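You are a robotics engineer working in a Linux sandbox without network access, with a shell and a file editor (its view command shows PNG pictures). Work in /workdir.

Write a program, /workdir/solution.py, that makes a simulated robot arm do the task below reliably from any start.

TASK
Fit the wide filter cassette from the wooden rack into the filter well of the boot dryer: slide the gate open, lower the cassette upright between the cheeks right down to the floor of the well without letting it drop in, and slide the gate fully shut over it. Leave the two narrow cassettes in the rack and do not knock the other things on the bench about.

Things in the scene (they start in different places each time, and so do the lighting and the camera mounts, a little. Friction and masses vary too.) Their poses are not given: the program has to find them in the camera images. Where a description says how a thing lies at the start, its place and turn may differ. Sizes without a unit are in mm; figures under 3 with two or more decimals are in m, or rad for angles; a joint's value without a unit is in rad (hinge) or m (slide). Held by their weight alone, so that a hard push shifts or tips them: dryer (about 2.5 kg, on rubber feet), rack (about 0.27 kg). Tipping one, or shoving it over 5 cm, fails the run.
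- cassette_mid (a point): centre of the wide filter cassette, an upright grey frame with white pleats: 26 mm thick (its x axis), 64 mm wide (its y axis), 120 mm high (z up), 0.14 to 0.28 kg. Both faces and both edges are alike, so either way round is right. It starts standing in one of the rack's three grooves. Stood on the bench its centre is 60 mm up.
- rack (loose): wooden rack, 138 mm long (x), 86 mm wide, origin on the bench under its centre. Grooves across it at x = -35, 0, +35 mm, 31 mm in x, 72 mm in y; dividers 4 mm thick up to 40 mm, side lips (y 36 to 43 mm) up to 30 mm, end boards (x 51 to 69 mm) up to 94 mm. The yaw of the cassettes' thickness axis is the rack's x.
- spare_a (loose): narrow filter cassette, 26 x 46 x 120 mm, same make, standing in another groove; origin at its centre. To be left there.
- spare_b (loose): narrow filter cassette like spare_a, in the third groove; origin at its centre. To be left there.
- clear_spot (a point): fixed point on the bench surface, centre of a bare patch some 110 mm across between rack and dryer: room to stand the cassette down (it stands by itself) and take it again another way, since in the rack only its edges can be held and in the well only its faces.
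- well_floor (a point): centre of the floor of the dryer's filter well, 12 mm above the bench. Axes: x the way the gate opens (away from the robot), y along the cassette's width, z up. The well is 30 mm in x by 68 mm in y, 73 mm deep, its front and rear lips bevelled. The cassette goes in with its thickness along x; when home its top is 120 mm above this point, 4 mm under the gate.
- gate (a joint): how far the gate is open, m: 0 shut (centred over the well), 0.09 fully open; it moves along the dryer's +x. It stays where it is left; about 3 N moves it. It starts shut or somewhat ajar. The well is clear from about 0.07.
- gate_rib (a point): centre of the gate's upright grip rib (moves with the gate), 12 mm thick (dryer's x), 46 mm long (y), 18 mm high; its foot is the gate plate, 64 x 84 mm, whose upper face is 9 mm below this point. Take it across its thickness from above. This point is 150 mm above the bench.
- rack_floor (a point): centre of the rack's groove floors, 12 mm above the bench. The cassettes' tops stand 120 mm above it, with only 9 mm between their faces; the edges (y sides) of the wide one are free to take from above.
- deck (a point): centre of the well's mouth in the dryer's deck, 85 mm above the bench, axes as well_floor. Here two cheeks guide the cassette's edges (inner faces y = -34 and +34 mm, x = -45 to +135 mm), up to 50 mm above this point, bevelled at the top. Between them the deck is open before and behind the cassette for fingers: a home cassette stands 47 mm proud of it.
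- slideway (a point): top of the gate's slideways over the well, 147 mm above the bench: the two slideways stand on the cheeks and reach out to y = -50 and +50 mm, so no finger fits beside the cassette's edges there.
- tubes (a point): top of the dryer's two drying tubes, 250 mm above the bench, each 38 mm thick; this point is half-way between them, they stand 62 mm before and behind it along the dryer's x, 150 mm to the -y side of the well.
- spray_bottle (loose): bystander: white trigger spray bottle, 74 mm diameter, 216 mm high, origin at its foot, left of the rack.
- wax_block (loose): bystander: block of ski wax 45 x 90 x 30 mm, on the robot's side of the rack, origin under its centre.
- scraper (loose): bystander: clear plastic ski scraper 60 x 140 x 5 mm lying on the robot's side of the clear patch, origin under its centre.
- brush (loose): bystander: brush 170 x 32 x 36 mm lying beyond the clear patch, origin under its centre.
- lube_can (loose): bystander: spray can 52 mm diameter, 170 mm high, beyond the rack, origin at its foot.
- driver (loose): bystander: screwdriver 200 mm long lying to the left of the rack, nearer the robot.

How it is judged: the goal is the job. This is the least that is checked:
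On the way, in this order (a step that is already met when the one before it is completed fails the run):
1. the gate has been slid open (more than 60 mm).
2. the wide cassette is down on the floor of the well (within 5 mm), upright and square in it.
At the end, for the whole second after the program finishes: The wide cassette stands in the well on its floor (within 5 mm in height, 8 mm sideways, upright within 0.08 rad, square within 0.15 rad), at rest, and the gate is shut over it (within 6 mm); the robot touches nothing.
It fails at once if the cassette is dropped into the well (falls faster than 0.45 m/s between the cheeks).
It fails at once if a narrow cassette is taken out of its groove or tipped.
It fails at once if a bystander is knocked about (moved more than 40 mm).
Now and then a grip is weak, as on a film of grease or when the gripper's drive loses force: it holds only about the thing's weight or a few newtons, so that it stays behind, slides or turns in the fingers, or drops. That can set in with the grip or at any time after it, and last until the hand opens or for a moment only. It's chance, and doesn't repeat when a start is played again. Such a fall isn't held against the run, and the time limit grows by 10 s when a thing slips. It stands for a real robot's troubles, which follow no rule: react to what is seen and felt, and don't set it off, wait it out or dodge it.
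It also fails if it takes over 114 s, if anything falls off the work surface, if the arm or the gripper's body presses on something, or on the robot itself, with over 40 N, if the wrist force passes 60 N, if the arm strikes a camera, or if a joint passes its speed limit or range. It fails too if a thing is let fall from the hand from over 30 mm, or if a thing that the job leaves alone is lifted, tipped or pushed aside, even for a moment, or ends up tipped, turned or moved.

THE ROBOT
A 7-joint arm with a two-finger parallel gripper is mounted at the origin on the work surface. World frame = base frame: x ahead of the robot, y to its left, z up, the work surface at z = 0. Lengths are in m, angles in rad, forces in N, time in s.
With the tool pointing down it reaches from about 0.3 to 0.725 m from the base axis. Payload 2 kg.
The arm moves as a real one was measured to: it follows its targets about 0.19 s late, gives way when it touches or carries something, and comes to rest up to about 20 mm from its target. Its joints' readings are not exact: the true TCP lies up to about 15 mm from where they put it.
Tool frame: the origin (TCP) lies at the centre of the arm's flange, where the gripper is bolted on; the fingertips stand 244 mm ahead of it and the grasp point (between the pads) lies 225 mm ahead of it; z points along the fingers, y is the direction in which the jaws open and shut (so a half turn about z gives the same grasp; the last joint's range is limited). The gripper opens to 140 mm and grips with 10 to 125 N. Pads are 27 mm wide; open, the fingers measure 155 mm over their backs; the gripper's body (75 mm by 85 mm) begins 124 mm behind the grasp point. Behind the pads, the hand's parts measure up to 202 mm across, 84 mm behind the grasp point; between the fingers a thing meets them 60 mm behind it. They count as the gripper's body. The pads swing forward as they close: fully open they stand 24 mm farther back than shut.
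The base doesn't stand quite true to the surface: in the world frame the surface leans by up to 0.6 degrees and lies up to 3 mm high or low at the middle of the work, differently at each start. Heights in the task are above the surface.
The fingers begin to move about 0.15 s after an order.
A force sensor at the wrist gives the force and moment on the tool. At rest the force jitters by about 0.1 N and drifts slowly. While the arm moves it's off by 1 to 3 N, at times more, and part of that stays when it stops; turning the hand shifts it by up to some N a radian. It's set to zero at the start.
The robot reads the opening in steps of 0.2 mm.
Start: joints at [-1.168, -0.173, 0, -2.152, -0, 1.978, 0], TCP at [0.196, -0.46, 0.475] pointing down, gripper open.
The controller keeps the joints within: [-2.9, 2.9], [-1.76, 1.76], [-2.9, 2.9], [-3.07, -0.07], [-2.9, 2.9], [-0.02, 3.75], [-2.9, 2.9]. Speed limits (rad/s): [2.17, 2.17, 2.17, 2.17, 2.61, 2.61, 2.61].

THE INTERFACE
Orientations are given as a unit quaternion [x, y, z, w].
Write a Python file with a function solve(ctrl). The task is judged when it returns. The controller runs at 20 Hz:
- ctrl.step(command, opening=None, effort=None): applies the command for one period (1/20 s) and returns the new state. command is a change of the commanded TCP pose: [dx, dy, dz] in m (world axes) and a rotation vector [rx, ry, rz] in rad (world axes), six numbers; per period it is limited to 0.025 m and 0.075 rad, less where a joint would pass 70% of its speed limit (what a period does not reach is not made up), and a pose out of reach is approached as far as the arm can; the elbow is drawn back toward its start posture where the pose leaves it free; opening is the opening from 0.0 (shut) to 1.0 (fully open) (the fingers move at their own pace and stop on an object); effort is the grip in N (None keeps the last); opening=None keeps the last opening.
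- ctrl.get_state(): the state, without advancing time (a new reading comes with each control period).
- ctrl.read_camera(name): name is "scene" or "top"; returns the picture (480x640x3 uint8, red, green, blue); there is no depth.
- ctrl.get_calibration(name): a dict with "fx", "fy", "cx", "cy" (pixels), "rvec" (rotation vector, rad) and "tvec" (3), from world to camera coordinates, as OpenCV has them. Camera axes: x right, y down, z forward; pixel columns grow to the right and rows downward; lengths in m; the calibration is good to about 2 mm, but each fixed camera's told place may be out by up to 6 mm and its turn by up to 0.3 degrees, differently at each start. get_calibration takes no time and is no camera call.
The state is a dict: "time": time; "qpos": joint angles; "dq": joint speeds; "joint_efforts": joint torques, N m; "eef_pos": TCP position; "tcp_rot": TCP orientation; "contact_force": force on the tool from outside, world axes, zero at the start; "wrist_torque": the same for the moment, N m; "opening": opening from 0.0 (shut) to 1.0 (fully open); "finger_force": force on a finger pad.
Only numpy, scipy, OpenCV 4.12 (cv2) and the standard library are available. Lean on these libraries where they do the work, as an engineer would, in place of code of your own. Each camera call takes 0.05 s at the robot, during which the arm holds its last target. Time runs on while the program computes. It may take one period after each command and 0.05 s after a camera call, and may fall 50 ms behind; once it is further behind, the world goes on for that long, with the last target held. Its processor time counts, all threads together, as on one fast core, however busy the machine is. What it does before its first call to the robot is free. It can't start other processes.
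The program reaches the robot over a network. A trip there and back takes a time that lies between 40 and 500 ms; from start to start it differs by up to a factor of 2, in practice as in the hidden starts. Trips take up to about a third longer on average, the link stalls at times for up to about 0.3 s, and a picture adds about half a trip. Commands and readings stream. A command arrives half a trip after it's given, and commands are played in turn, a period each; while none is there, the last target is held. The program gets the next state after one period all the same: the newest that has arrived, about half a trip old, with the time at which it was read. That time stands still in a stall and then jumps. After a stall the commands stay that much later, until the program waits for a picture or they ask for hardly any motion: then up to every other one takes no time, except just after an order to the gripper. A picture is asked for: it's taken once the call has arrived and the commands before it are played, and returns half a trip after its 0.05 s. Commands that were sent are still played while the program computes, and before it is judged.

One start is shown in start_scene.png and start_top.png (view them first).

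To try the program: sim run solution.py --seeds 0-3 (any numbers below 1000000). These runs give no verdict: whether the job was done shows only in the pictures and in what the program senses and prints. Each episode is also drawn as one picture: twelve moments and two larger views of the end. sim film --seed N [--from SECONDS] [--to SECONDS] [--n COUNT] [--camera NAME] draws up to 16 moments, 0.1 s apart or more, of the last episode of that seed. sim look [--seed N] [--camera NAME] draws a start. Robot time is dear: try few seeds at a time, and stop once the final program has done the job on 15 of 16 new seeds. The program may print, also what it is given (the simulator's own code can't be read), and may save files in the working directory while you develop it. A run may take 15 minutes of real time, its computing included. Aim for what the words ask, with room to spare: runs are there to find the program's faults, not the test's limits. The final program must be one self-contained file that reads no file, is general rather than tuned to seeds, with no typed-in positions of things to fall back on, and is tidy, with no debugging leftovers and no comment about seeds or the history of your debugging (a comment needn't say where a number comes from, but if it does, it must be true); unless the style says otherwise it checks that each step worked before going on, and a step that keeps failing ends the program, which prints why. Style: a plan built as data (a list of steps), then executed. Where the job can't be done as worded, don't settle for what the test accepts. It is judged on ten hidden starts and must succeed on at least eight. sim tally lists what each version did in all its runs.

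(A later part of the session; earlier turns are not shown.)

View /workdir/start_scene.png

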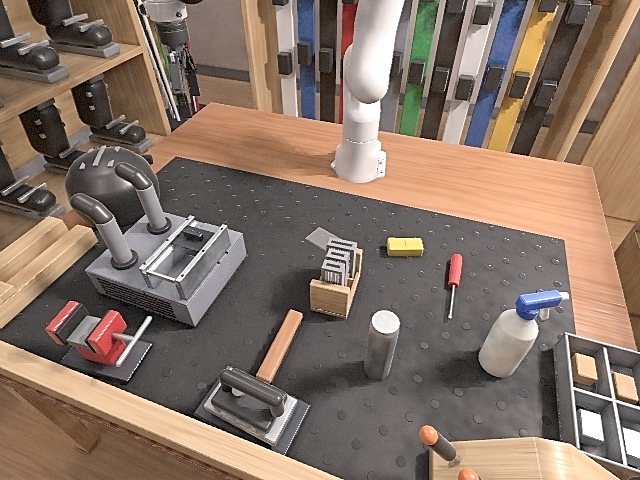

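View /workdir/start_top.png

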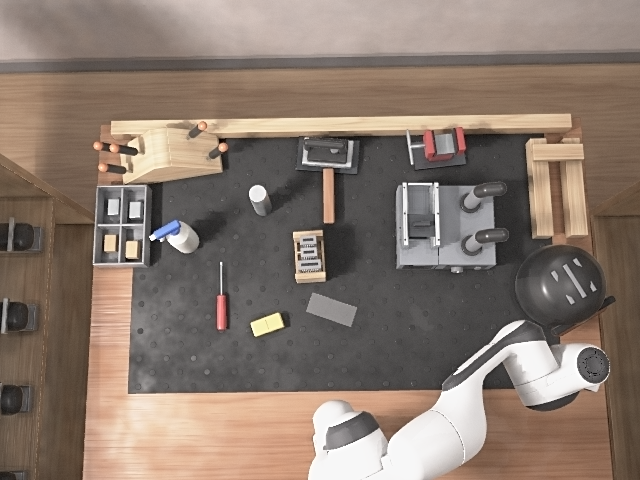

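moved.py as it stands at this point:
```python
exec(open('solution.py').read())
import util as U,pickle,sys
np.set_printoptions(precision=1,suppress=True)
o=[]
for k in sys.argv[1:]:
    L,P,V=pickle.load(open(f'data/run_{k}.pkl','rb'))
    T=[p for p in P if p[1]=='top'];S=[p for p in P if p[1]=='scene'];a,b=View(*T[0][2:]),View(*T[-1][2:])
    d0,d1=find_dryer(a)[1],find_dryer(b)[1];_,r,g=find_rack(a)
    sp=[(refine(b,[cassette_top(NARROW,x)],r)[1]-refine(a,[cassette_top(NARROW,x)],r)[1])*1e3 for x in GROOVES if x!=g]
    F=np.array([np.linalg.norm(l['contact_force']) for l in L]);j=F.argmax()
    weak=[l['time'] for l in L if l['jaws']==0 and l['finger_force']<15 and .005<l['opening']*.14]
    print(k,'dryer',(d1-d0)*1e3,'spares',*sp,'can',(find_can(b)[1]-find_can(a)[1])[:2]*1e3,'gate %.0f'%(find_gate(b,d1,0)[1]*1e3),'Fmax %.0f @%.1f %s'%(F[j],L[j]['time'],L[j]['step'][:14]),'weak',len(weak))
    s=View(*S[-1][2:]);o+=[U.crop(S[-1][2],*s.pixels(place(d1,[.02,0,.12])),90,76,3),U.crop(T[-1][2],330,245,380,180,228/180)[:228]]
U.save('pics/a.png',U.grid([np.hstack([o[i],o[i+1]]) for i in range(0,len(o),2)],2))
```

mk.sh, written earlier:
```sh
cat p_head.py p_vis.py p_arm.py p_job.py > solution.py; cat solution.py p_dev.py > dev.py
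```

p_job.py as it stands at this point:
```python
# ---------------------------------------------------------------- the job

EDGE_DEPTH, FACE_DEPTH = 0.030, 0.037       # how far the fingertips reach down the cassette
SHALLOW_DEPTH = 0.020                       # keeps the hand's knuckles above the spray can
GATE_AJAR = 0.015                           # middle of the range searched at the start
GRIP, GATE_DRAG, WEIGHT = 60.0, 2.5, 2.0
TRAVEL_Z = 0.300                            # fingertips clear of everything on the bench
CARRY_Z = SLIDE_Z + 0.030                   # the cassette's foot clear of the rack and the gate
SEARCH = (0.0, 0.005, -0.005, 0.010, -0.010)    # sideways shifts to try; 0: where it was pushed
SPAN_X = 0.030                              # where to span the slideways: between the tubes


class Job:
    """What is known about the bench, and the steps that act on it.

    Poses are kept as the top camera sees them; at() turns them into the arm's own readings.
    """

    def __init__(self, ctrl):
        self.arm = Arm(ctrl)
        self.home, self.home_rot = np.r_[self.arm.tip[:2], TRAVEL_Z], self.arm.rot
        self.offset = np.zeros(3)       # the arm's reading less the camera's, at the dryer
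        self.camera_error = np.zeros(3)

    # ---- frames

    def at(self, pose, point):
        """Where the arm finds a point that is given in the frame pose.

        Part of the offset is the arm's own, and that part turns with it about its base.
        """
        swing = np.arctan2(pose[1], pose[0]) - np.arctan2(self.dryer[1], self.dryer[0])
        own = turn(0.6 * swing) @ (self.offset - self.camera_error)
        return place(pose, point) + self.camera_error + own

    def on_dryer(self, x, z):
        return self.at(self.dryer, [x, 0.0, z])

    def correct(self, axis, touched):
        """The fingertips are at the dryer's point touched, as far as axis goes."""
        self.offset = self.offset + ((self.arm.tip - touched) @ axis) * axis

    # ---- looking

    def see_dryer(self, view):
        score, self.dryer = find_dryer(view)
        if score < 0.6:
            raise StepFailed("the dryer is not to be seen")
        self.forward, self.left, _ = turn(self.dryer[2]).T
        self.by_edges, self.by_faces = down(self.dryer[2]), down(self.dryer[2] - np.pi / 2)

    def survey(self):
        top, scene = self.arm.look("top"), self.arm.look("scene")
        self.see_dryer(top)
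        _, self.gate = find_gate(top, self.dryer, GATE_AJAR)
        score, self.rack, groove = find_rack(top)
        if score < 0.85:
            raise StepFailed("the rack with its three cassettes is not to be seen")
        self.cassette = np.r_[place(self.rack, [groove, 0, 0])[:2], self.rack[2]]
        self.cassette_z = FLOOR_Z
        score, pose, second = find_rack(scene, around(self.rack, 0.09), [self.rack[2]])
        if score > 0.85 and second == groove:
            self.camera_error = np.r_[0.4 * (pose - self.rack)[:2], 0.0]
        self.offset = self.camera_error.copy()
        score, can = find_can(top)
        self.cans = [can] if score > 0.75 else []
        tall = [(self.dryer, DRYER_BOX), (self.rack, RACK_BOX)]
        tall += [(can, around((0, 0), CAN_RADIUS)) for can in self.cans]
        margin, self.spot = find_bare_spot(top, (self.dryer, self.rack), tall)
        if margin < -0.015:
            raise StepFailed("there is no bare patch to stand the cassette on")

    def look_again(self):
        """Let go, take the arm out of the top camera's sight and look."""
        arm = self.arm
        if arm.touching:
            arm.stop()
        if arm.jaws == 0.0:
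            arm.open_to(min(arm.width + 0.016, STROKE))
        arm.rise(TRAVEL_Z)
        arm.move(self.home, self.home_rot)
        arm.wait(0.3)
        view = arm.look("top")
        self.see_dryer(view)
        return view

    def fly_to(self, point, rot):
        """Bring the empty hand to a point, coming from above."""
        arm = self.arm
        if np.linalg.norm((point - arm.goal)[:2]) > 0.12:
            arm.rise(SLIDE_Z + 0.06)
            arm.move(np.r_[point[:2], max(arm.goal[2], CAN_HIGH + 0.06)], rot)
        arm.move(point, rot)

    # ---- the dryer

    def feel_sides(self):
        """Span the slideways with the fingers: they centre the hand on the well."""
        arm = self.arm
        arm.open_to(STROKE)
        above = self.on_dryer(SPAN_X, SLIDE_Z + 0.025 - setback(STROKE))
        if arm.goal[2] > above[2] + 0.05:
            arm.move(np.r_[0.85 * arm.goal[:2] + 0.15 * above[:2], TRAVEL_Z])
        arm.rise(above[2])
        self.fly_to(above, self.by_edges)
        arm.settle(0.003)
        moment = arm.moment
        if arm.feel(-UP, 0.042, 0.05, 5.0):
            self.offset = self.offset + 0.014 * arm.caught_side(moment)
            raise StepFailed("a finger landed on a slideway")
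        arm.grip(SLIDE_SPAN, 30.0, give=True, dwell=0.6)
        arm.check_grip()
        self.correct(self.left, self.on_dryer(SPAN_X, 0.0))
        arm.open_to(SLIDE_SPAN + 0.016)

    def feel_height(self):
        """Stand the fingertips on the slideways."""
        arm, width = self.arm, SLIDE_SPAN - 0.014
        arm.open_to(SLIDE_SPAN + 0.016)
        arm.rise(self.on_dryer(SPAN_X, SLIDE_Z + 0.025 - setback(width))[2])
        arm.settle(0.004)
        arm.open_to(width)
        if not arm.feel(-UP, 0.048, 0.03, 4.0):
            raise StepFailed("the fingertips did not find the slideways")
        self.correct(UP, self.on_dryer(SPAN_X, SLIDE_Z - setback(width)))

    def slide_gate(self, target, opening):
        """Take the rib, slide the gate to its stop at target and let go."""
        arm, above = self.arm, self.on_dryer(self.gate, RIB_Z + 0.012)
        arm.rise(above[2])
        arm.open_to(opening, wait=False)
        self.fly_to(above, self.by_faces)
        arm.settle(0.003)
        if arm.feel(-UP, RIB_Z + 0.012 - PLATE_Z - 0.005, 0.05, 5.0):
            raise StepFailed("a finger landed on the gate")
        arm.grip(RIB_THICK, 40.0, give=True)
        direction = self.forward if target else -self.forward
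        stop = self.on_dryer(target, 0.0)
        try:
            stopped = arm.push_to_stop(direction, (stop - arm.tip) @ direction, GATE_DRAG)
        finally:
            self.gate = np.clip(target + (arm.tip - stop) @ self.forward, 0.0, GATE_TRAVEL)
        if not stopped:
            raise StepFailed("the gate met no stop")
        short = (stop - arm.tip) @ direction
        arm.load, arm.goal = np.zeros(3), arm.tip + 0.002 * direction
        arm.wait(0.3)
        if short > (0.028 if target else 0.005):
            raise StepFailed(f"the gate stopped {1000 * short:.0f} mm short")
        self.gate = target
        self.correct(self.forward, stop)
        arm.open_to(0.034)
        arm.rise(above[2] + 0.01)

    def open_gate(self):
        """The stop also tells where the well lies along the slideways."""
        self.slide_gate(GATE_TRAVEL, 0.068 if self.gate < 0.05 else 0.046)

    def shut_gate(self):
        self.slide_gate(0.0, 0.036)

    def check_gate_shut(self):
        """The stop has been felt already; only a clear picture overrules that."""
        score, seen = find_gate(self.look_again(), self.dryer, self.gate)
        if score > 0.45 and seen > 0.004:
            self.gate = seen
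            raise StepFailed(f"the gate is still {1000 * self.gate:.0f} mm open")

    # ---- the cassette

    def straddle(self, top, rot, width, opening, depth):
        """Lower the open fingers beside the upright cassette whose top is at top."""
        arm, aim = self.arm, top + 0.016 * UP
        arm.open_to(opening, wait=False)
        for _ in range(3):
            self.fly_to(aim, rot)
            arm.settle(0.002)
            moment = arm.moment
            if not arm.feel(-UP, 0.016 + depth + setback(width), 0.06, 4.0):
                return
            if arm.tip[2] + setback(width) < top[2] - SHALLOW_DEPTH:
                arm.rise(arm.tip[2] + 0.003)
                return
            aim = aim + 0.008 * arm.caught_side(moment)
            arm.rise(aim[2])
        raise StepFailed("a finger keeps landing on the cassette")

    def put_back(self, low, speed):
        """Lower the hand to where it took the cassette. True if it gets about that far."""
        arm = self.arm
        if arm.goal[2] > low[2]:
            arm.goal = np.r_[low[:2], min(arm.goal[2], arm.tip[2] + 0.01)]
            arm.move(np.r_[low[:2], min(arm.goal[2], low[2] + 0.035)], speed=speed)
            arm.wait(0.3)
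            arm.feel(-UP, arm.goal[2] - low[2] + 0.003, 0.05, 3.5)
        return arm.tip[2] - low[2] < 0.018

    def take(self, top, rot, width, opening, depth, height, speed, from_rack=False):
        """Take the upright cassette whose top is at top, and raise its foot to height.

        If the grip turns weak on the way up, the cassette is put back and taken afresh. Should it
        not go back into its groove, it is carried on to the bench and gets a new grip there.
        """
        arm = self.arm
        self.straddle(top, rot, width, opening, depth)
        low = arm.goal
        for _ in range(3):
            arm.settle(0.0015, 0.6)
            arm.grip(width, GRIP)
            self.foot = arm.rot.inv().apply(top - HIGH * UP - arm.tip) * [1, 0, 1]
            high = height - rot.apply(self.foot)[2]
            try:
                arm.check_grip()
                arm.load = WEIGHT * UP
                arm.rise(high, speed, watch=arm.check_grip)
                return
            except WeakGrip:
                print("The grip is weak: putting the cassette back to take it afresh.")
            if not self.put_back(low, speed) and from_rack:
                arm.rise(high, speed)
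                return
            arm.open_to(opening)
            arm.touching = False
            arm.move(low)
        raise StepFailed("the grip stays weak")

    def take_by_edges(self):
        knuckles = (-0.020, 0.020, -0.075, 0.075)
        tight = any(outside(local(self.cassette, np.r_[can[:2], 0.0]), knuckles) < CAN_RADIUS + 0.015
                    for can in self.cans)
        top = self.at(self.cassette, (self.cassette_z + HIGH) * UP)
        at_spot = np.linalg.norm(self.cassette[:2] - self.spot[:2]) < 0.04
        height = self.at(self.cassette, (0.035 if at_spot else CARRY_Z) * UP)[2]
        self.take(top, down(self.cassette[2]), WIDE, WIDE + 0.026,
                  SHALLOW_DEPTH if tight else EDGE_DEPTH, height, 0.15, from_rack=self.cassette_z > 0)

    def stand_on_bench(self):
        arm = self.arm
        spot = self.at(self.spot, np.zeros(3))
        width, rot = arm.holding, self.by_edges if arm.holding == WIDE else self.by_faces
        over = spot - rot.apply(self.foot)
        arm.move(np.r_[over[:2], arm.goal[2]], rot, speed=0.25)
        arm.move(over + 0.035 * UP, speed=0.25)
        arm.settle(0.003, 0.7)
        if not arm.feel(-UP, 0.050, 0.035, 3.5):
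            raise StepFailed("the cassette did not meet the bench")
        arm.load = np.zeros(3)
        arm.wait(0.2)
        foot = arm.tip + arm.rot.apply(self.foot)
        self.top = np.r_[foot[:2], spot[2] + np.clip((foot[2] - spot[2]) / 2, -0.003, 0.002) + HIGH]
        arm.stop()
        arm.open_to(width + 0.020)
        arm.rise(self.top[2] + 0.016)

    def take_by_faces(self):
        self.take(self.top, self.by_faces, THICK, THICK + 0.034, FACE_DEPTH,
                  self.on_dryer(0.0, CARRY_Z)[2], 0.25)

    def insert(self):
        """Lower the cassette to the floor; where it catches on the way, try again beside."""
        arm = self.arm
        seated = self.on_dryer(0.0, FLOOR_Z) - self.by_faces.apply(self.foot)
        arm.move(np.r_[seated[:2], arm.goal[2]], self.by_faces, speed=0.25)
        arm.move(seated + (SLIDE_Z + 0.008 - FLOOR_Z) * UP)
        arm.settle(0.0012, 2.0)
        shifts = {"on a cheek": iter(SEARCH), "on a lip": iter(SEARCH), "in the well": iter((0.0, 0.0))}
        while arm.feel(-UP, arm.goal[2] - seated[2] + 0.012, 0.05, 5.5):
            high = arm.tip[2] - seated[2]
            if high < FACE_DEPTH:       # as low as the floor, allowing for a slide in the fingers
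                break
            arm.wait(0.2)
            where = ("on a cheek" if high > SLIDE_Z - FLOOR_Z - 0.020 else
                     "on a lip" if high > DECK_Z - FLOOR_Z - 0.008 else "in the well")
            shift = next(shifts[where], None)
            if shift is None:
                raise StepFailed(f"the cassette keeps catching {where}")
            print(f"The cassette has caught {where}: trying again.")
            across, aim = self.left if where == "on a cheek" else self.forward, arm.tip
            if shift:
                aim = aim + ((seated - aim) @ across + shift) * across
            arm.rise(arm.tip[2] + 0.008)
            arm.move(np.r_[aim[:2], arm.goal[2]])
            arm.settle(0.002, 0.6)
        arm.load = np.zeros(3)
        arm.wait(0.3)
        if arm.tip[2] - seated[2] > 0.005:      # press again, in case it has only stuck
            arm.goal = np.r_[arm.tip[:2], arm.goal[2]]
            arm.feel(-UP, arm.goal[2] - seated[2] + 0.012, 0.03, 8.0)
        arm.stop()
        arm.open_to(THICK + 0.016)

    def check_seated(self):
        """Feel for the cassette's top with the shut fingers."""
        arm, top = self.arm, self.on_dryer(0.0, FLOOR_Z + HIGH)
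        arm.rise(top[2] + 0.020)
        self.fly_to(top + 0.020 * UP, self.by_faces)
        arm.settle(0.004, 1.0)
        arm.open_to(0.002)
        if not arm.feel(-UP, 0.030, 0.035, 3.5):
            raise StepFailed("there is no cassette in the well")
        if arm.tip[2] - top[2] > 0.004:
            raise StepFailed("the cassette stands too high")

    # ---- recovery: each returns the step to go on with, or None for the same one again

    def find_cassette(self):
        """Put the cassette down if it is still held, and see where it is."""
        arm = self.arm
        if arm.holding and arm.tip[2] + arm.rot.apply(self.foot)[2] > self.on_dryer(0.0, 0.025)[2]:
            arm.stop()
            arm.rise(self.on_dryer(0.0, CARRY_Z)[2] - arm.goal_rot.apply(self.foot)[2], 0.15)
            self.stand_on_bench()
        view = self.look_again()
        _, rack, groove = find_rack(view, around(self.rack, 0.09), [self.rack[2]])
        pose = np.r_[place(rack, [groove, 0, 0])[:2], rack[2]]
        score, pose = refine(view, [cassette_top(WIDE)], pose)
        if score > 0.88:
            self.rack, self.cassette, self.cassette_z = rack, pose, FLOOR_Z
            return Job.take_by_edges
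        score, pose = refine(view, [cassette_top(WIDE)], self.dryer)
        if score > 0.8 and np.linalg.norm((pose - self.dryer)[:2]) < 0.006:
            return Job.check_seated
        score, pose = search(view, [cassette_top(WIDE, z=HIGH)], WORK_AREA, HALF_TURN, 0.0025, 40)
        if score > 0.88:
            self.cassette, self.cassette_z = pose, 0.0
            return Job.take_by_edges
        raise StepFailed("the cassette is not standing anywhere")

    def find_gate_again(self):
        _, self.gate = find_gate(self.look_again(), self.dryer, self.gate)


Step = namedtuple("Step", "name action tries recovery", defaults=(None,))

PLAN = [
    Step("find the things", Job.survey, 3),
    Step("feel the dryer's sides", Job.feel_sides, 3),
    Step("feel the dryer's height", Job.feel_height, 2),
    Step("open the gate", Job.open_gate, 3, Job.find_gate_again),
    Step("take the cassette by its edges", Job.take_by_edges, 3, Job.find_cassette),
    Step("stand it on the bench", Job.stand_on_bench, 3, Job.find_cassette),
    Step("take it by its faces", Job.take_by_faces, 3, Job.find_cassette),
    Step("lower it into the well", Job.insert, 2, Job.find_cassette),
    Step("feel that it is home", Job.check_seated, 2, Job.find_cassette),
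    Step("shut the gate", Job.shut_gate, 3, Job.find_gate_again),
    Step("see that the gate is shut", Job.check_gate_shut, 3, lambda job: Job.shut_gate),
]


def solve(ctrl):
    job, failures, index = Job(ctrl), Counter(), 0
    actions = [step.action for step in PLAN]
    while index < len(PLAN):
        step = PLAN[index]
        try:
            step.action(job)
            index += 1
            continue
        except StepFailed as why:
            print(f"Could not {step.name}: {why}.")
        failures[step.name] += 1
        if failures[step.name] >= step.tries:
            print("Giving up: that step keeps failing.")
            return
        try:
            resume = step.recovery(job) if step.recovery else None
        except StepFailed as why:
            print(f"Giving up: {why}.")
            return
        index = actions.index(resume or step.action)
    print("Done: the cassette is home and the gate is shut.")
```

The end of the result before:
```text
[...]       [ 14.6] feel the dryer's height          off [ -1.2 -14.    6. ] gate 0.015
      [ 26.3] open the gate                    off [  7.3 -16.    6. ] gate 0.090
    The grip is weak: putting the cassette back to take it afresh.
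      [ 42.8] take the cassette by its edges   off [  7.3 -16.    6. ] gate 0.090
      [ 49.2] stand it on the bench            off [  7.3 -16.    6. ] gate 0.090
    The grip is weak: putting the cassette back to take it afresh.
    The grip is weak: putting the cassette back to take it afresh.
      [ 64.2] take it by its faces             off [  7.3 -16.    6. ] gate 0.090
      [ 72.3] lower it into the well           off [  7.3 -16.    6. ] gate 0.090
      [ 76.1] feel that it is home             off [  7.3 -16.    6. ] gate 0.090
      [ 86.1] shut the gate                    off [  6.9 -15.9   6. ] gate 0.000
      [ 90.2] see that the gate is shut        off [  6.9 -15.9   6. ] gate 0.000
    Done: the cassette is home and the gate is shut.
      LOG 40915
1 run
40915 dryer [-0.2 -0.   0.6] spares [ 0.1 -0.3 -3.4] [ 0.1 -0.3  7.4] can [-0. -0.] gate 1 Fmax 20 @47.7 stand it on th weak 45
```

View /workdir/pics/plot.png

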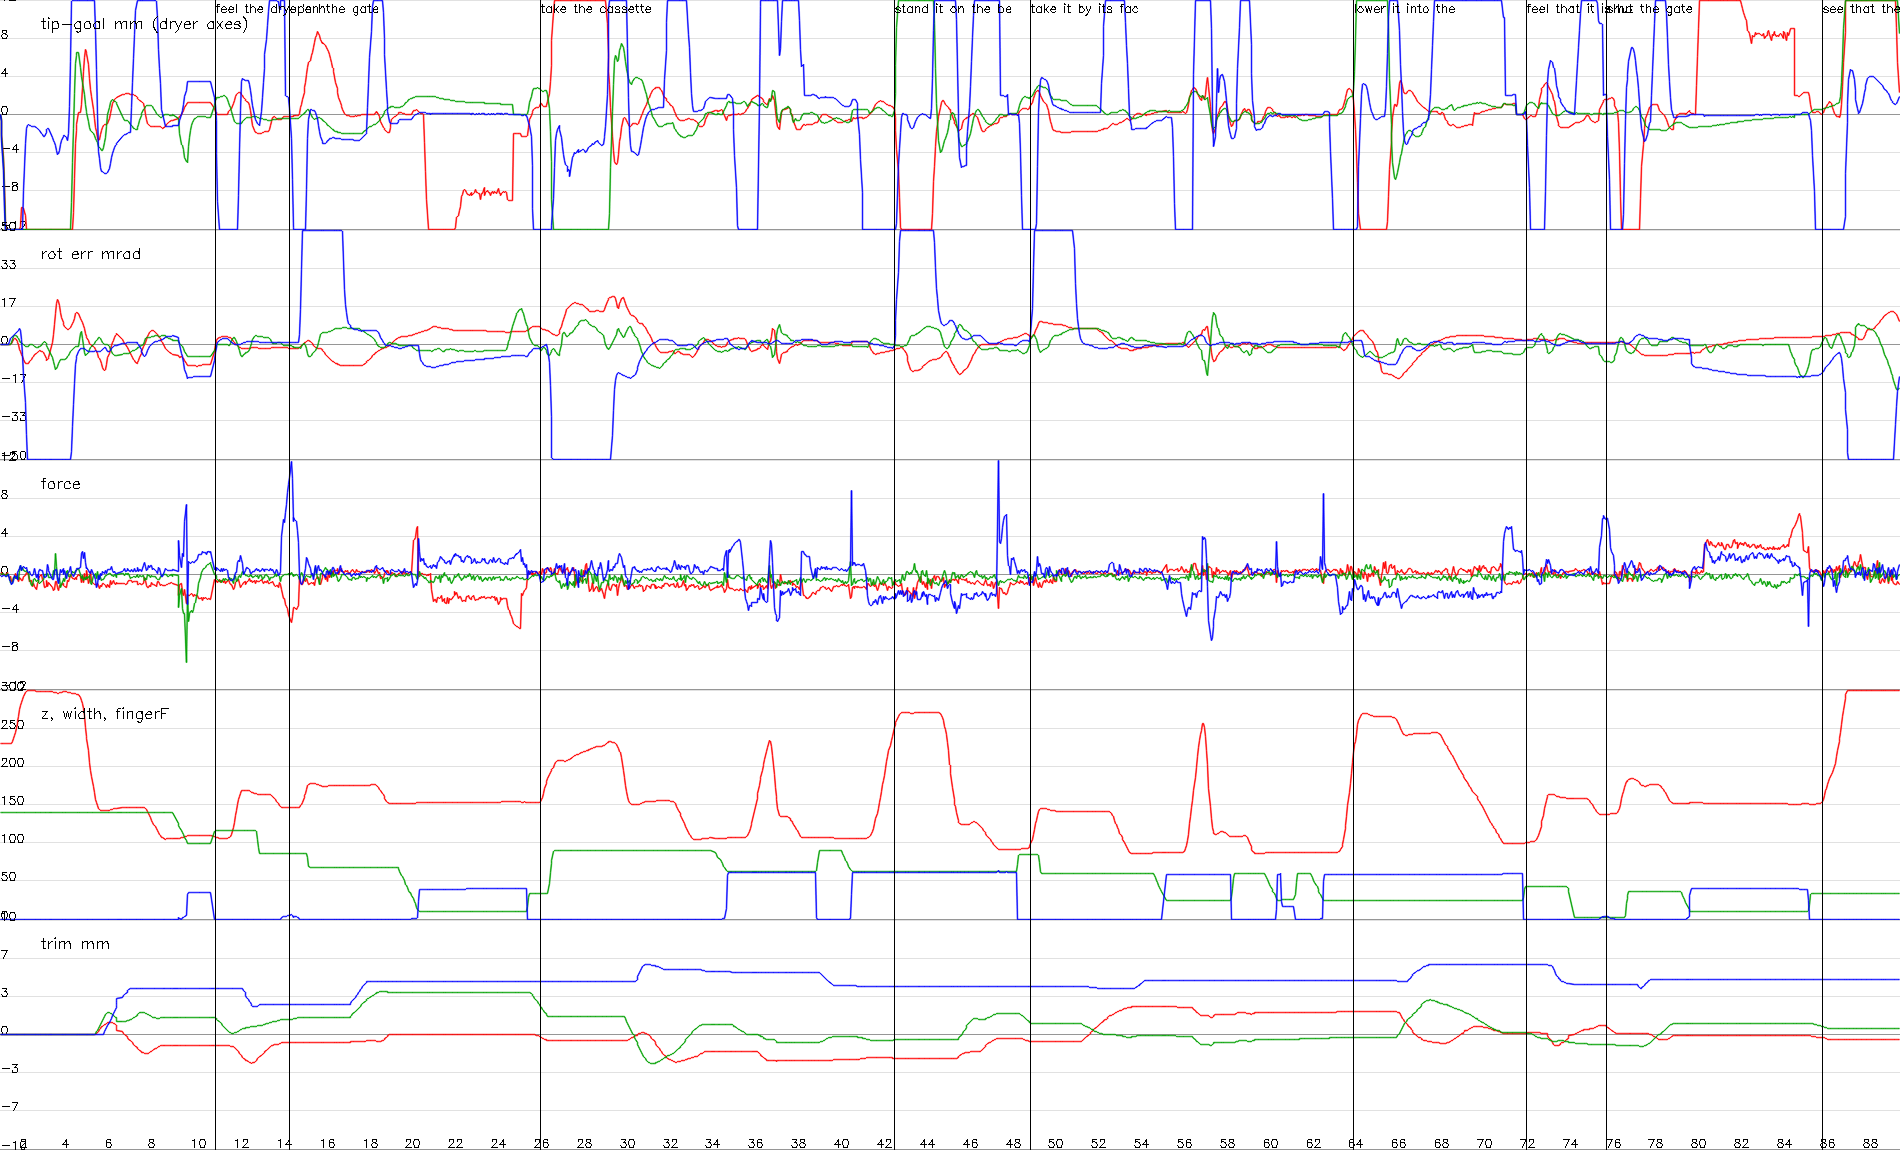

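```bash
cd /workdir; python3 - <<'E'
def sub(s,a,b):
    assert s.count(a)==1,(s.count(a),a);return s.replace(a,b)
s=open('p_job.py').read()
s=sub(s,'''            arm.goal = np.r_[low[:2], min(arm.goal[2], arm.tip[2] + 0.01)]
''','')
s=sub(s,'''speed=speed)
            arm.wait(0.3)
''','''speed=0.25)
            arm.wait(LAG * PERIOD)
            arm.settle(0.003, 0.8)
''')
s=sub(s,"def put_back(self, low, speed)","def put_back(self, low)")
s=sub(s,"self.put_back(low, speed)","self.put_back(low)")
s=sub(s,"arm.settle(0.003, 0.7)","arm.settle(0.003, 1.0)")
s=sub(s,"arm.settle(0.002, 0.6)","arm.settle(0.002, 0.8)")
open('p_job.py','w').write(s)
E
sh mk.sh; (cat dev.py; echo "FAULTS='weak'"; cat inject.py) > injB.py;  sim run injB.py --seeds 16 | grep -vE "printed|drawn" | tee out.txt; k=$(grep LOG out.txt | awk '{print $2}'); python3 plot.py ${k:-0} 28 75;python3 moved.py $k
```

View /workdir/pics/plot.png

```text
seed 16: ran (90.68 s, 0.68 s of it while the program computed)
  peaks (forces smoothed over 0.04 s; joint_speed as a share of its limit): {'wrist_N': 12.19, 'joint_speed': 0.51}
      [  0.7] find the things                  off [4.1 4.  0. ] gate 0.025
      [ 11.3] feel the dryer's sides           off [ 3.2 -0.4  0. ] gate 0.025
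      [ 14.9] feel the dryer's height          off [ 3.2 -0.4 13. ] gate 0.025
      [ 25.5] open the gate                    off [10.5 -2.  13. ] gate 0.090
    The grip is weak: putting the cassette back to take it afresh.
      [ 41.3] take the cassette by its edges   off [10.5 -2.  13. ] gate 0.090
      [ 47.9] stand it on the bench            off [10.5 -2.  13. ] gate 0.090
    The grip is weak: putting the cassette back to take it afresh.
      [ 62.2] take it by its faces             off [10.5 -2.  13. ] gate 0.090
      [ 70.2] lower it into the well           off [10.5 -2.  13. ] gate 0.090
      [ 73.9] feel that it is home             off [10.5 -2.  13. ] gate 0.090
      [ 83.9] shut the gate                    off [ 9.9 -1.8 13. ] gate 0.000
      [ 88.2] see that the gate is shut        off [ 9.9 -1.8 13. ] gate 0.000
    Done: the cassette is home and the gate is shut.
      LOG 60228
1 run
60228 dryer [-0.1 -0.   1.1] spares [-0.  -0.   2.6] [ 0.   0.  -0.4] can [ 0. -0.] gate 1 Fmax 18 @69.2 lower it into  weak 41
```

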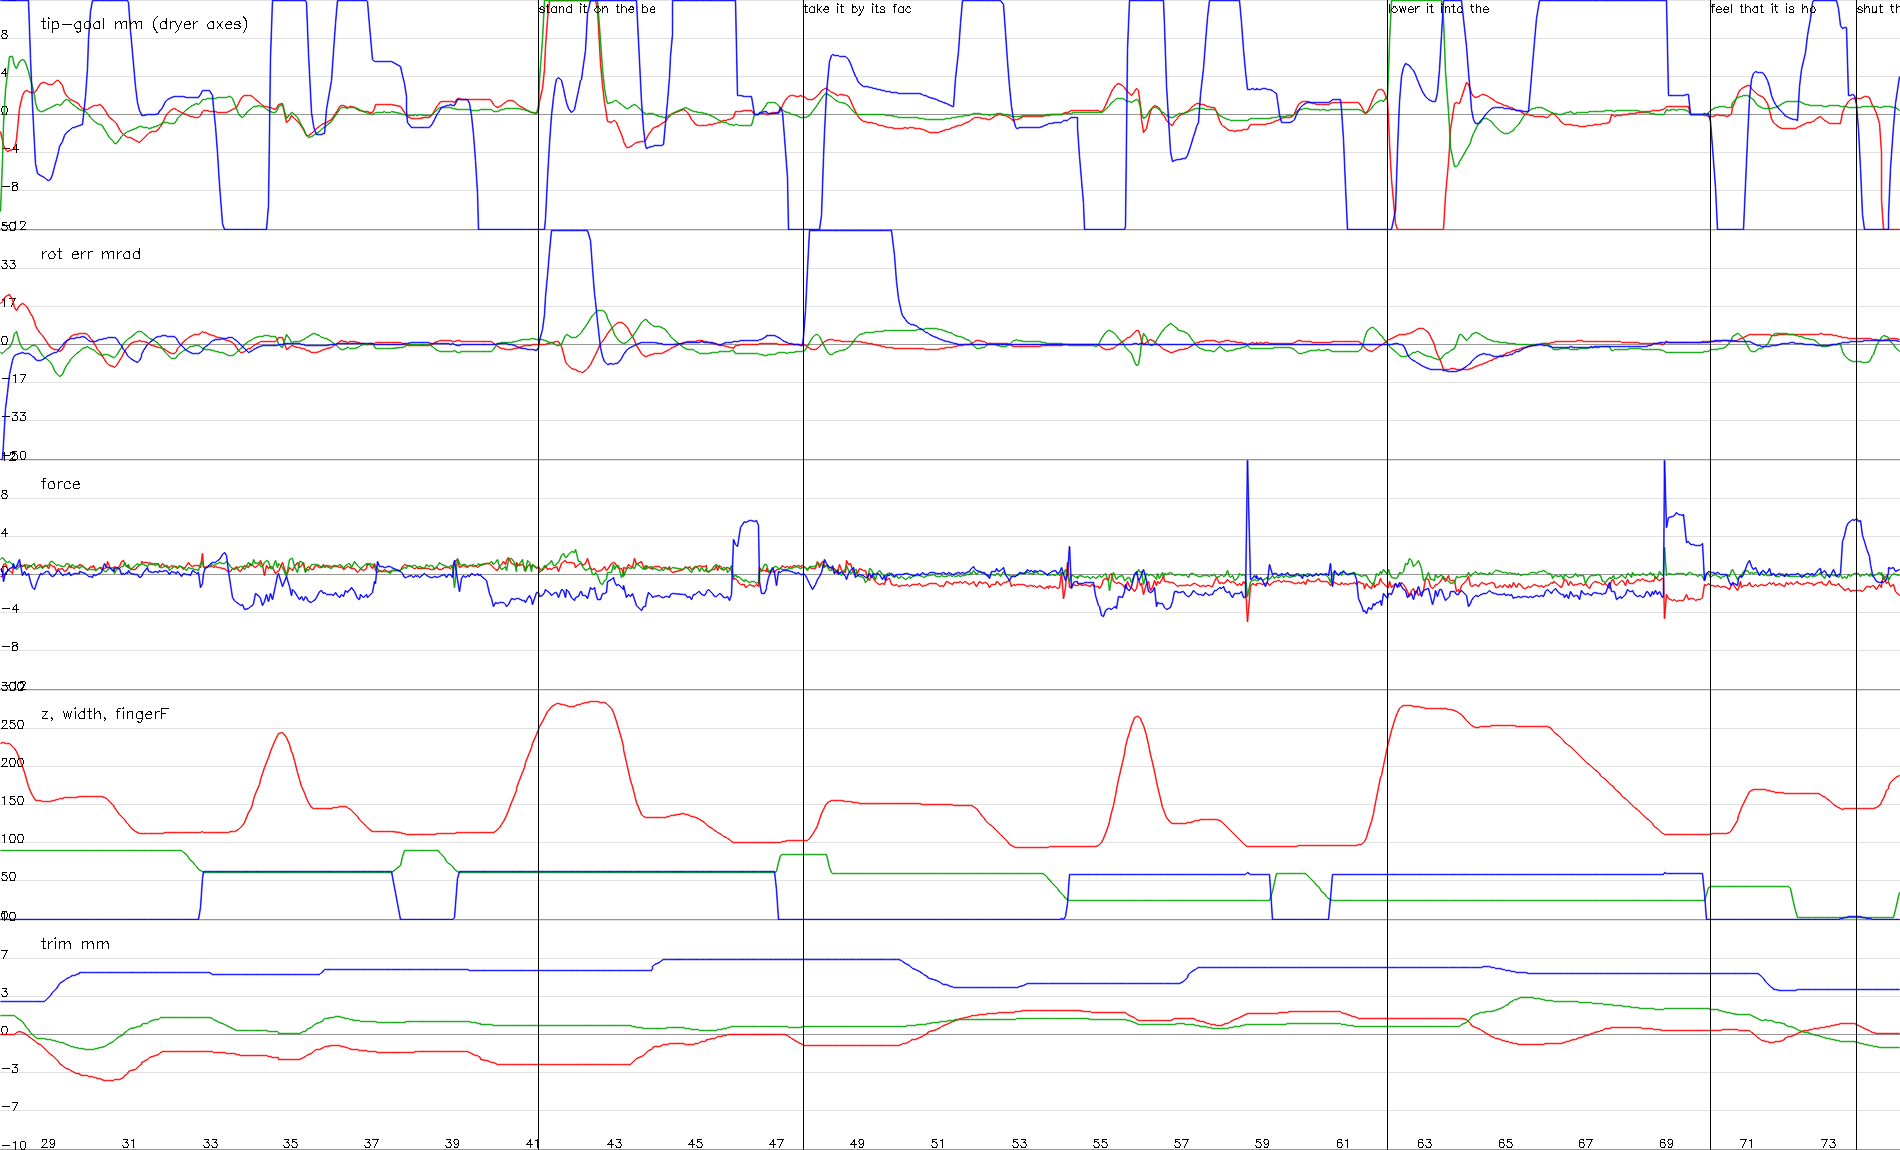

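```bash
cd /workdir; sed -n '/def tick/,/^# ---.*the job/p' solution.py | sed -n '20,200p'; sim run solution.py --seeds 100-104 | tee v1.txt | grep -v "printed:"
```

```text
        if np.linalg.norm(command[:3]) < 0.0002 and np.linalg.norm(command[3:]) < 0.0008:
            command[:] = 0.0        # idle periods let a link that has stalled catch up
        self.order = self.order + command[:3]
        self.order_rot = Rotation.from_rotvec(command[3:]) * self.order_rot
        if self.sent == (self.jaws, self.effort):
            self.read(self.ctrl.step(command))
        else:
            self.sent = (self.jaws, self.effort)
            self.read(self.ctrl.step(command, self.jaws / STROKE, self.effort))
        if self.holding and not self.spans(self.holding):
            self.holding, self.load = None, np.zeros(3)
            raise StepFailed("the fingers have lost their hold")

    def spans(self, width):
        return -0.008 < self.width - width < 0.003

    def grips_firmly(self):
        return self.state["finger_force"] > 0.5 * self.effort

    def check_grip(self):
        if not self.grips_firmly():
            raise WeakGrip("the grip is weak")

    def wait(self, seconds):
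        for _ in range(round(seconds / PERIOD)):
            self.tick()

    def stop(self):
        """Stop pressing on whatever holds the hand back."""
        self.goal = self.tip.copy()

    def move(self, goal, rot=None, speed=0.32, watch=None):
        """Go in a straight line, calling watch each period; stop if something is in the way."""
        start, start_rot, force = self.goal, self.goal_rot, self.force
        way = np.asarray(goal) - start
        spin = np.zeros(3) if rot is None else (rot * start_rot.inv()).as_rotvec()
        length = np.linalg.norm(way)
        seconds = max(1.5 * length / speed, np.sqrt(6 * length / ACCELERATION),
                      1.5 * np.linalg.norm(spin) / TURN_RATE)
        for u in np.linspace(0, 1, int(seconds / PERIOD) + 2)[1:]:
            share = u * u * (3 - 2 * u)
            self.goal = start + share * way
            self.goal_rot = Rotation.from_rotvec(share * spin) * start_rot
            self.tick()
            if watch:
                watch()
            if np.linalg.norm(self.force) > np.linalg.norm(force) + 12.0:
                self.stop()
                raise StepFailed("the hand met something on its way")

    def rise(self, z, speed=0.32, watch=None):
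        self.touching = False
        self.move(np.r_[self.goal[:2], max(z, self.goal[2])], speed=speed, watch=watch)

    def settle(self, tolerance=0.0012, seconds=2.0):
        """Wait until the hand is at its goal."""
        good = 0
        for _ in range(round(seconds / PERIOD)):
            self.tick()
            error = self.error(self.goal, self.goal_rot)
            near = np.linalg.norm(error[:3]) < tolerance and np.linalg.norm(error[3:]) < 8 * tolerance
            good = good + 1 if near else 0
            if good >= 4:
                return

    def feel(self, direction, distance, speed, threshold):
        """Advance until something halts the hand with threshold newtons. True if it did."""
        end, calm = self.goal + direction * distance, np.mean(self.forces, axis=0)
        idle = 0
        while idle < LAG + 2:
            left = (end - self.goal) @ direction
            idle += left < 1e-6
            self.goal = self.goal + direction * min(left, speed * PERIOD)
            self.tick()
            self.touching = self.touching or np.linalg.norm(calm - self.force) > 2.5
            if min((calm - self.forces[i]) @ direction for i in (-1, -2)) > threshold:
                met, self.touching = self.tip, True
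                self.goal = self.goal - direction * ((self.goal - met) @ direction - 0.002)
                self.wait(0.2)
                further = (self.tip - met) @ direction
                if further < 0.003:
                    return True
                self.goal = self.goal + direction * further     # only a graze: go on
        return False

    def caught_side(self, moment):
        """Towards the finger that has landed on something since the wrist felt moment."""
        across = self.goal_rot.apply([0.0, 1.0, 0.0])
        return across * np.sign((self.moment - moment) @ np.cross(across, UP))

    def push_to_stop(self, direction, way, drag):
        """Slide a held thing, which takes drag newtons, to a stop about way ahead.

        The goal leads the hand by a few millimetres only, which bounds the force however late
        the readings come. True if the hand came to a halt against something.
        """
        start, calm = self.tip, self.force
        self.touching, self.load = True, drag * direction - 1.5 * UP
        trail, sliding = deque(maxlen=4), []
        for _ in range(round(7.0 / PERIOD)):
            gone = (self.tip - start) @ direction
            if gone > way + 0.03:
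                break
            lead = 0.009 + np.clip(0.5 * (way - gone - 0.025), 0.0, 0.014)
            ahead = (self.goal - self.tip) @ direction
            self.goal = self.goal + direction * min(0.003, lead - ahead)
            self.goal[2] += 0.2 * (self.tip[2] - self.goal[2])
            self.tick()
            resistance = (calm - self.force) @ direction
            if not trail or self.state["time"] > trail[-1][0]:
                trail.append((self.state["time"], self.tip @ direction))
            if trail[-1][1] - trail[0][1] > 0.0004:
                sliding.append(resistance)
            elif len(sliding) > LAG and resistance > np.median(sliding[-2 * LAG:]) + 2.0:
                return True
            elif ahead > lead - 0.001 and resistance < drag + 2.0:
                self.load = self.load + 0.08 * direction
        return False

    def open_to(self, width, wait=True):
        self.holding, self.load, self.jaws = None, np.zeros(3), width
        for _ in range(30 if wait else 0):
            self.tick()
            if abs(self.width - width) < 0.003:
                return

    def grip(self, width, effort, give=False, dwell=0.2):
        """Shut the fingers gently on a thing this wide; with give, let it centre the hand."""
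        self.effort, self.touching = effort, True
        across = self.goal_rot.apply([0.0, 1.0, 0.0])
        still = 0
        for _ in range(60):
            self.jaws = self.jaws - 0.003 if self.jaws > width - 0.006 else 0.0
            if give:
                self.goal = self.goal + 0.3 * ((self.tip - self.goal) @ across) * across
            before = self.width
            self.tick()
            shut = self.jaws == 0.0 and self.width < width + 0.003
            still = still + 1 if shut and abs(self.width - before) < 0.0003 else 0
            if still >= round(dwell / PERIOD):
                break
        if not self.spans(width):
            raise StepFailed(f"the fingers shut to {1000 * self.width:.0f} mm, "
                             f"not {1000 * width:.0f} mm")
        self.holding = width

    def look(self, camera):
        view = View(self.ctrl.read_camera(camera), self.ctrl.get_calibration(camera))
        self.read(self.ctrl.get_state())
        return view


# ---------------------------------------------------------------- the job
seed 100: ran (74.09 s, 0.66 s of it while the program computed)
  peaks (forces smoothed over 0.04 s; joint_speed as a share of its limit): {'wrist_N': 11.28, 'joint_speed': 0.51}
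    The grip is weak: putting the cassette back to take it afresh.
    Done: the cassette is home and the gate is shut.
seed 101: ran (77.68 s, 0.68 s of it while the program computed)
  peaks (forces smoothed over 0.04 s; joint_speed as a share of its limit): {'wrist_N': 13.41, 'joint_speed': 0.5}
    Done: the cassette is home and the gate is shut.
seed 102: ran (73.83 s, 0.63 s of it while the program computed)
  peaks (forces smoothed over 0.04 s; joint_speed as a share of its limit): {'wrist_N': 12.81, 'joint_speed': 0.5}
    Done: the cassette is home and the gate is shut.
seed 103: ran (75.81 s, 0.64 s of it while the program computed)
  peaks (forces smoothed over 0.04 s; joint_speed as a share of its limit): {'wrist_N': 14.75, 'joint_speed': 0.51}
    Done: the cassette is home and the gate is shut.
seed 104: ran (74.69 s, 0.53 s of it while the program computed)
  peaks (forces smoothed over 0.04 s; joint_speed as a share of its limit): {'wrist_N': 12.51, 'joint_speed': 0.51}
    Done: the cassette is home and the gate is shut.
seed 100 drawn, picture: /workdir/pics/film_47_100.png
seed 101 drawn, picture: /workdir/pics/film_47_101.png
seed 102 drawn, picture: /workdir/pics/film_47_102.png
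seed 103 drawn, picture: /workdir/pics/film_47_103.png
seed 104 drawn, picture: /workdir/pics/film_47_104.png
5 run
```

```bash
cd /workdir; sim run solution.py --seeds 105-110 | tee v2.txt | grep -v "printed:"
```

```text
seed 105: ran (78.53 s, 0.57 s of it while the program computed)
  peaks (forces smoothed over 0.04 s; joint_speed as a share of its limit): {'wrist_N': 14.32, 'joint_speed': 0.51}
    The grip is weak: putting the cassette back to take it afresh.
    Done: the cassette is home and the gate is shut.
seed 106: ran (73.74 s, 0.63 s of it while the program computed)
  peaks (forces smoothed over 0.04 s; joint_speed as a share of its limit): {'wrist_N': 12.92, 'joint_speed': 0.5}
    Done: the cassette is home and the gate is shut.
seed 107: ran (76.86 s, 0.6 s of it while the program computed)
  peaks (forces smoothed over 0.04 s; joint_speed as a share of its limit): {'wrist_N': 15.12, 'joint_speed': 0.5}
    Done: the cassette is home and the gate is shut.
seed 108: ran (74.48 s, 0.62 s of it while the program computed)
  peaks (forces smoothed over 0.04 s; joint_speed as a share of its limit): {'wrist_N': 12.32, 'joint_speed': 0.51}
    Done: the cassette is home and the gate is shut.
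seed 109: ran (73.77 s, 0.54 s of it while the program computed)
  peaks (forces smoothed over 0.04 s; joint_speed as a share of its limit): {'wrist_N': 11.66, 'joint_speed': 0.51}
    Done: the cassette is home and the gate is shut.
seed 110: ran (78.23 s, 0.63 s of it while the program computed)
  peaks (forces smoothed over 0.04 s; joint_speed as a share of its limit): {'wrist_N': 13.23, 'joint_speed': 0.51}
    The grip is weak: putting the cassette back to take it afresh.
    Done: the cassette is home and the gate is shut.
seed 105 drawn, picture: /workdir/pics/film_53_105.png
seed 106 drawn, picture: /workdir/pics/film_53_106.png
seed 107 drawn, picture: /workdir/pics/film_53_107.png
seed 108 drawn, picture: /workdir/pics/film_53_108.png
seed 109 drawn, picture: /workdir/pics/film_53_109.png
seed 110 drawn, picture: /workdir/pics/film_53_110.png
6 run
```

```bash
cd /workdir; sim run solution.py --seeds 111-115 | tee v3.txt | grep -v "printed:"; sim tally | tail -8; python3 - <<'E'
import cv2,glob,numpy as np
t=[]
for s in range(100,116):
    im=cv2.imread(glob.glob(f'/workdir/pics/film_*_{s}.png')[0])[675:]
    a=cv2.resize(im[140:290,140:500],None,fx=1.5,fy=1.5,interpolation=cv2.INTER_CUBIC);b=cv2.resize(im[170:320,690:900],None,fx=1.5,fy=1.5,interpolation=cv2.INTER_CUBIC)
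    x=np.hstack([a,b]);cv2.putText(x,str(s),(4,18),0,.6,(0,255,255),2);t.append(x)
cv2.imwrite('/workdir/pics/a.png',np.vstack([np.hstack(t[i:i+2]) for i in range(0,16,2)]))
E
```

View /workdir/pics/a.png

```text
seed 111: ran (83.84 s, 0.66 s of it while the program computed)
  peaks (forces smoothed over 0.04 s; joint_speed as a share of its limit): {'wrist_N': 13.37, 'joint_speed': 0.51}
    The grip is weak: putting the cassette back to take it afresh.
    Done: the cassette is home and the gate is shut.
seed 112: ran (77.59 s, 0.59 s of it while the program computed)
  peaks (forces smoothed over 0.04 s; joint_speed as a share of its limit): {'wrist_N': 11.76, 'joint_speed': 0.51}
    Done: the cassette is home and the gate is shut.
seed 113: ran (78.15 s, 0.59 s of it while the program computed)
  peaks (forces smoothed over 0.04 s; joint_speed as a share of its limit): {'wrist_N': 14.56, 'joint_speed': 0.5}
    Done: the cassette is home and the gate is shut.
seed 114: ran (74.56 s, 0.68 s of it while the program computed)
  peaks (forces smoothed over 0.04 s; joint_speed as a share of its limit): {'wrist_N': 13.32, 'joint_speed': 0.51}
    Done: the cassette is home and the gate is shut.
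seed 115: ran (73.84 s, 0.57 s of it while the program computed)
  peaks (forces smoothed over 0.04 s; joint_speed as a share of its limit): {'wrist_N': 14.14, 'joint_speed': 0.5}
    Done: the cassette is home and the gate is shut.
seed 111 drawn, picture: /workdir/pics/film_58_111.png
seed 112 drawn, picture: /workdir/pics/film_58_112.png
seed 113 drawn, picture: /workdir/pics/film_58_113.png
seed 114 drawn, picture: /workdir/pics/film_58_114.png
seed 115 drawn, picture: /workdir/pics/film_58_115.png
5 run
version 6, dev.py: 6 runs, on seeds 5-10; peak wrist force 17 N, highest fall 0 mm, largest shift of a thing to be left alone 0 mm
version 7, injA.py: 1 runs, on seeds 20; peak wrist force 11 N, highest fall 0 mm, largest shift of a thing to be left alone 0 mm
version 8, injB.py: 1 runs, on seeds 14; peak wrist force 17 N, highest fall 0 mm, largest shift of a thing to be left alone 0 mm
version 9, injB.py: 1 runs, on seeds 14; peak wrist force 18 N, highest fall 0 mm, largest shift of a thing to be left alone 0 mm
version 10, injB.py: 1 runs, on seeds 14; peak wrist force 26 N, highest fall 0 mm, largest shift of a thing to be left alone 0 mm
version 11, injB.py: 1 runs, on seeds 15; peak wrist force 12 N, highest fall 8 mm, largest shift of a thing to be left alone 0 mm
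version 12, injB.py: 1 runs, on seeds 16; peak wrist force 12 N, highest fall 0 mm, largest shift of a thing to be left alone 0 mm
version 13, solution.py as it stands: 16 runs, on seeds 100-115; peak wrist force 15 N, highest fall 0 mm, largest shift of a thing to be left alone 1 mm
```

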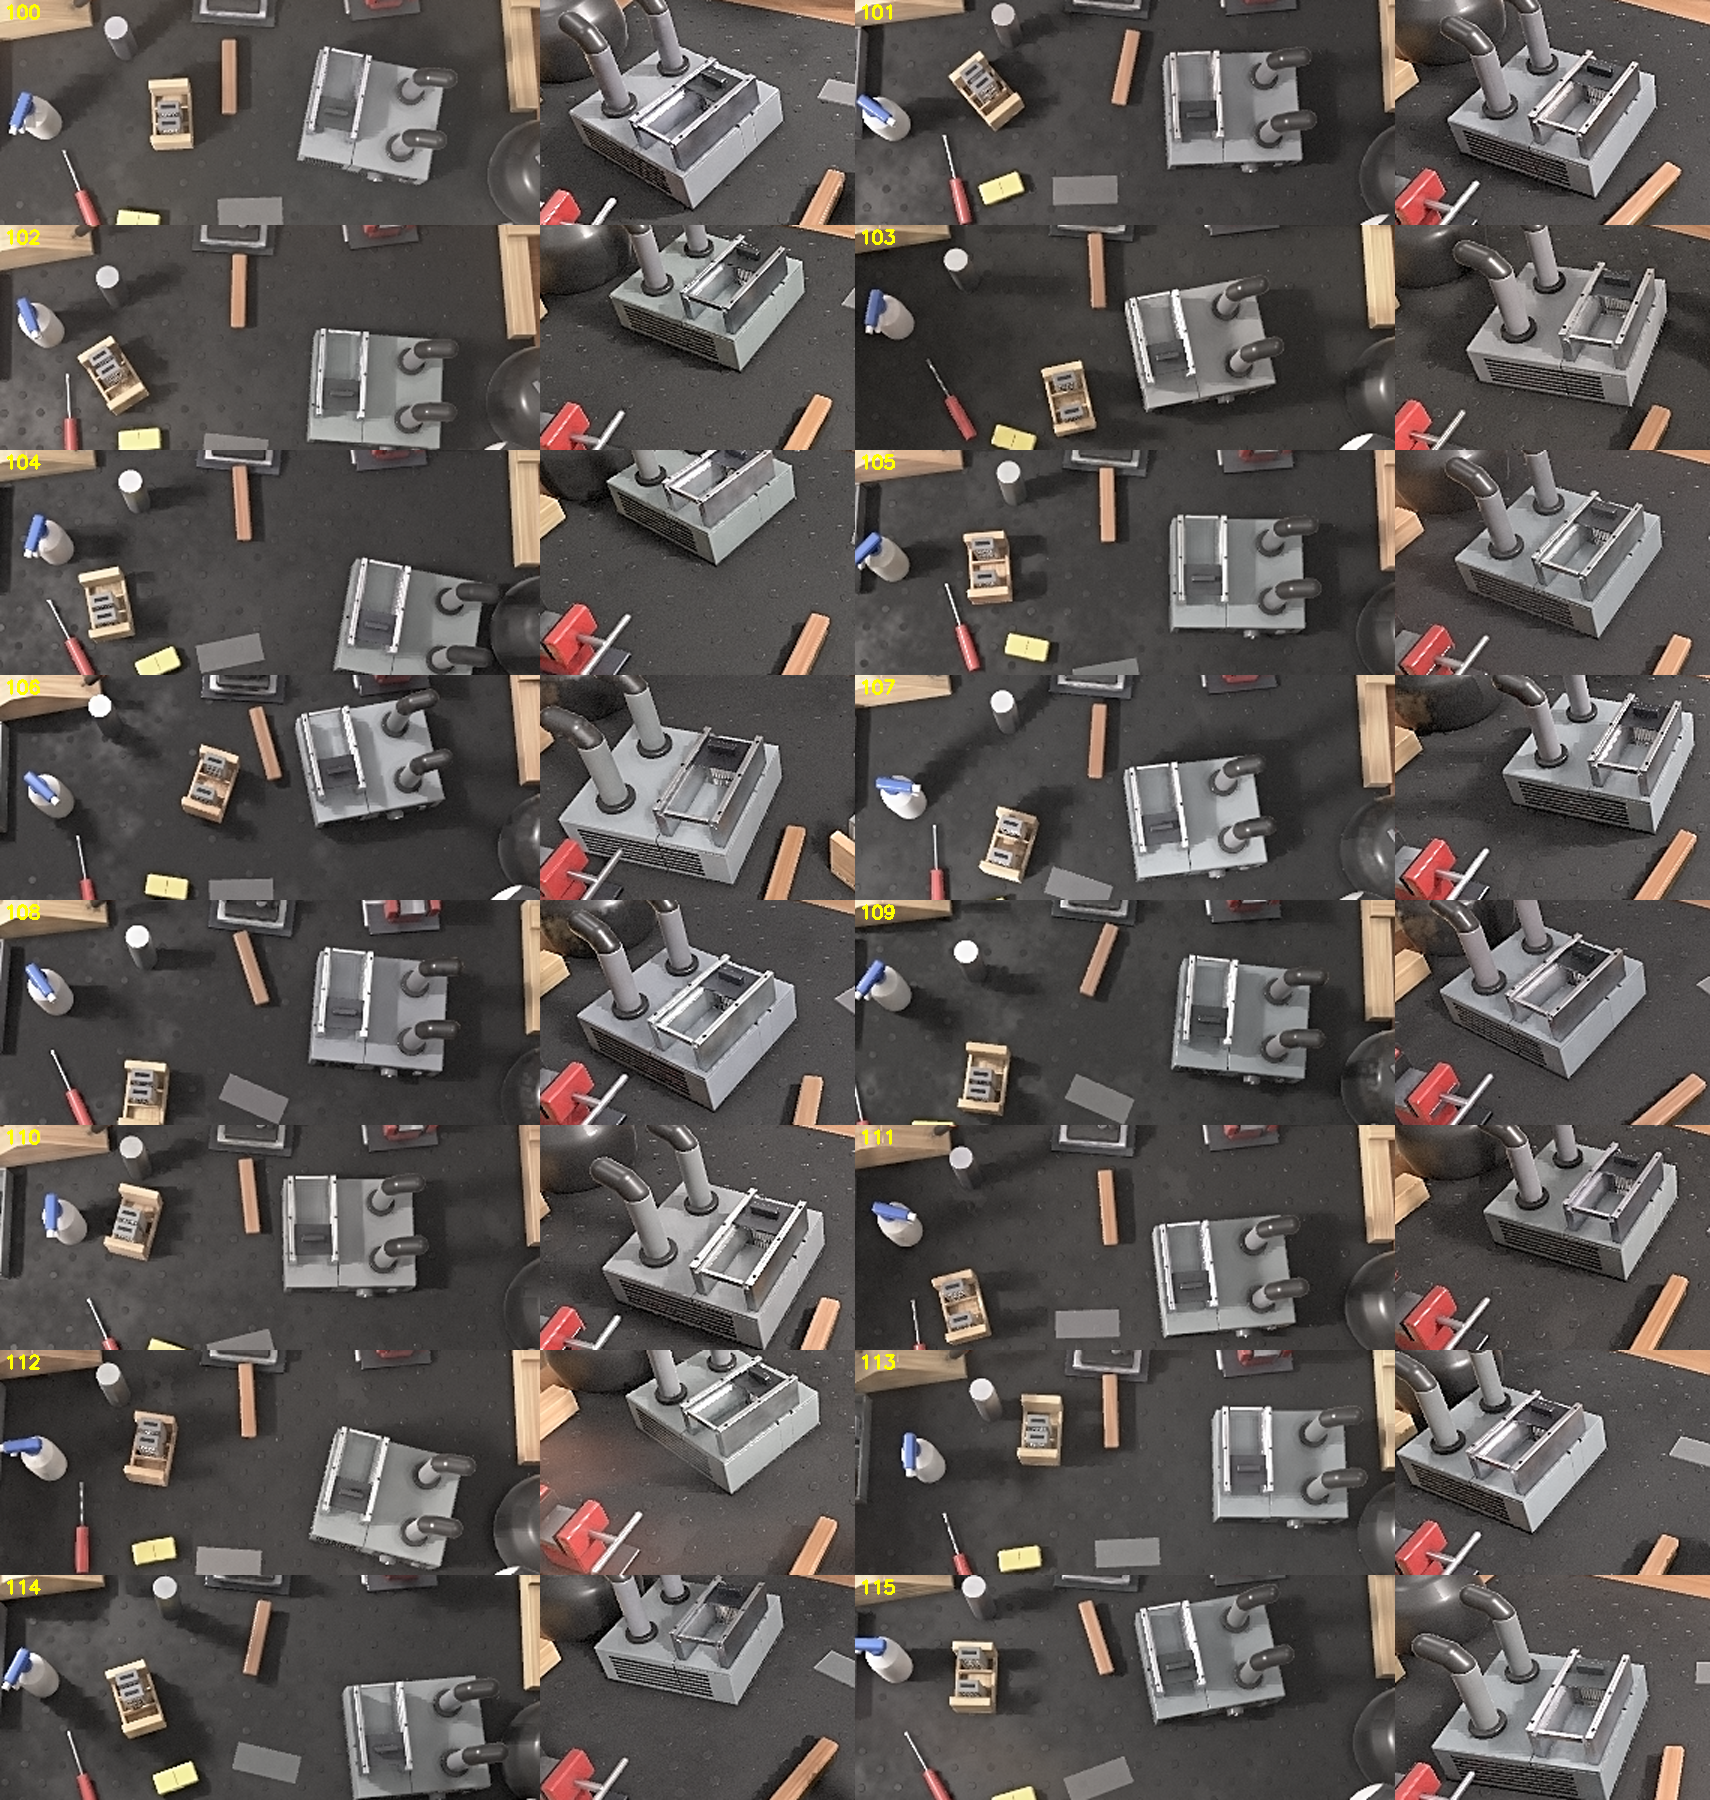

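```bash
cd /workdir; mkdir -p scratch; for f in *.py *.sh *.txt *.pkl data __pycache__; do [ "$f" != solution.py ] && mv "$f" scratch/ 2>/dev/null; done; grep -nE "seed|pickle|open\(" solution.py; grep -n "print(" solution.py; sim tally | tail -1; ls
```

```text
718:                print("The grip is weak: putting the cassette back to take it afresh.")
777:            print(f"The cassette has caught {where}: trying again.")
860:            print(f"Could not {step.name}: {why}.")
863:            print("Giving up: that step keeps failing.")
868:            print(f"Giving up: {why}.")
871:    print("Done: the cassette is home and the gate is shut.")
version 13, solution.py as it stands: 16 runs, on seeds 100-115; peak wrist force 15 N, highest fall 0 mm, largest shift of a thing to be left alone 1 mm
pics
scratch
solution.py
start_scene.png
start_top.png
```

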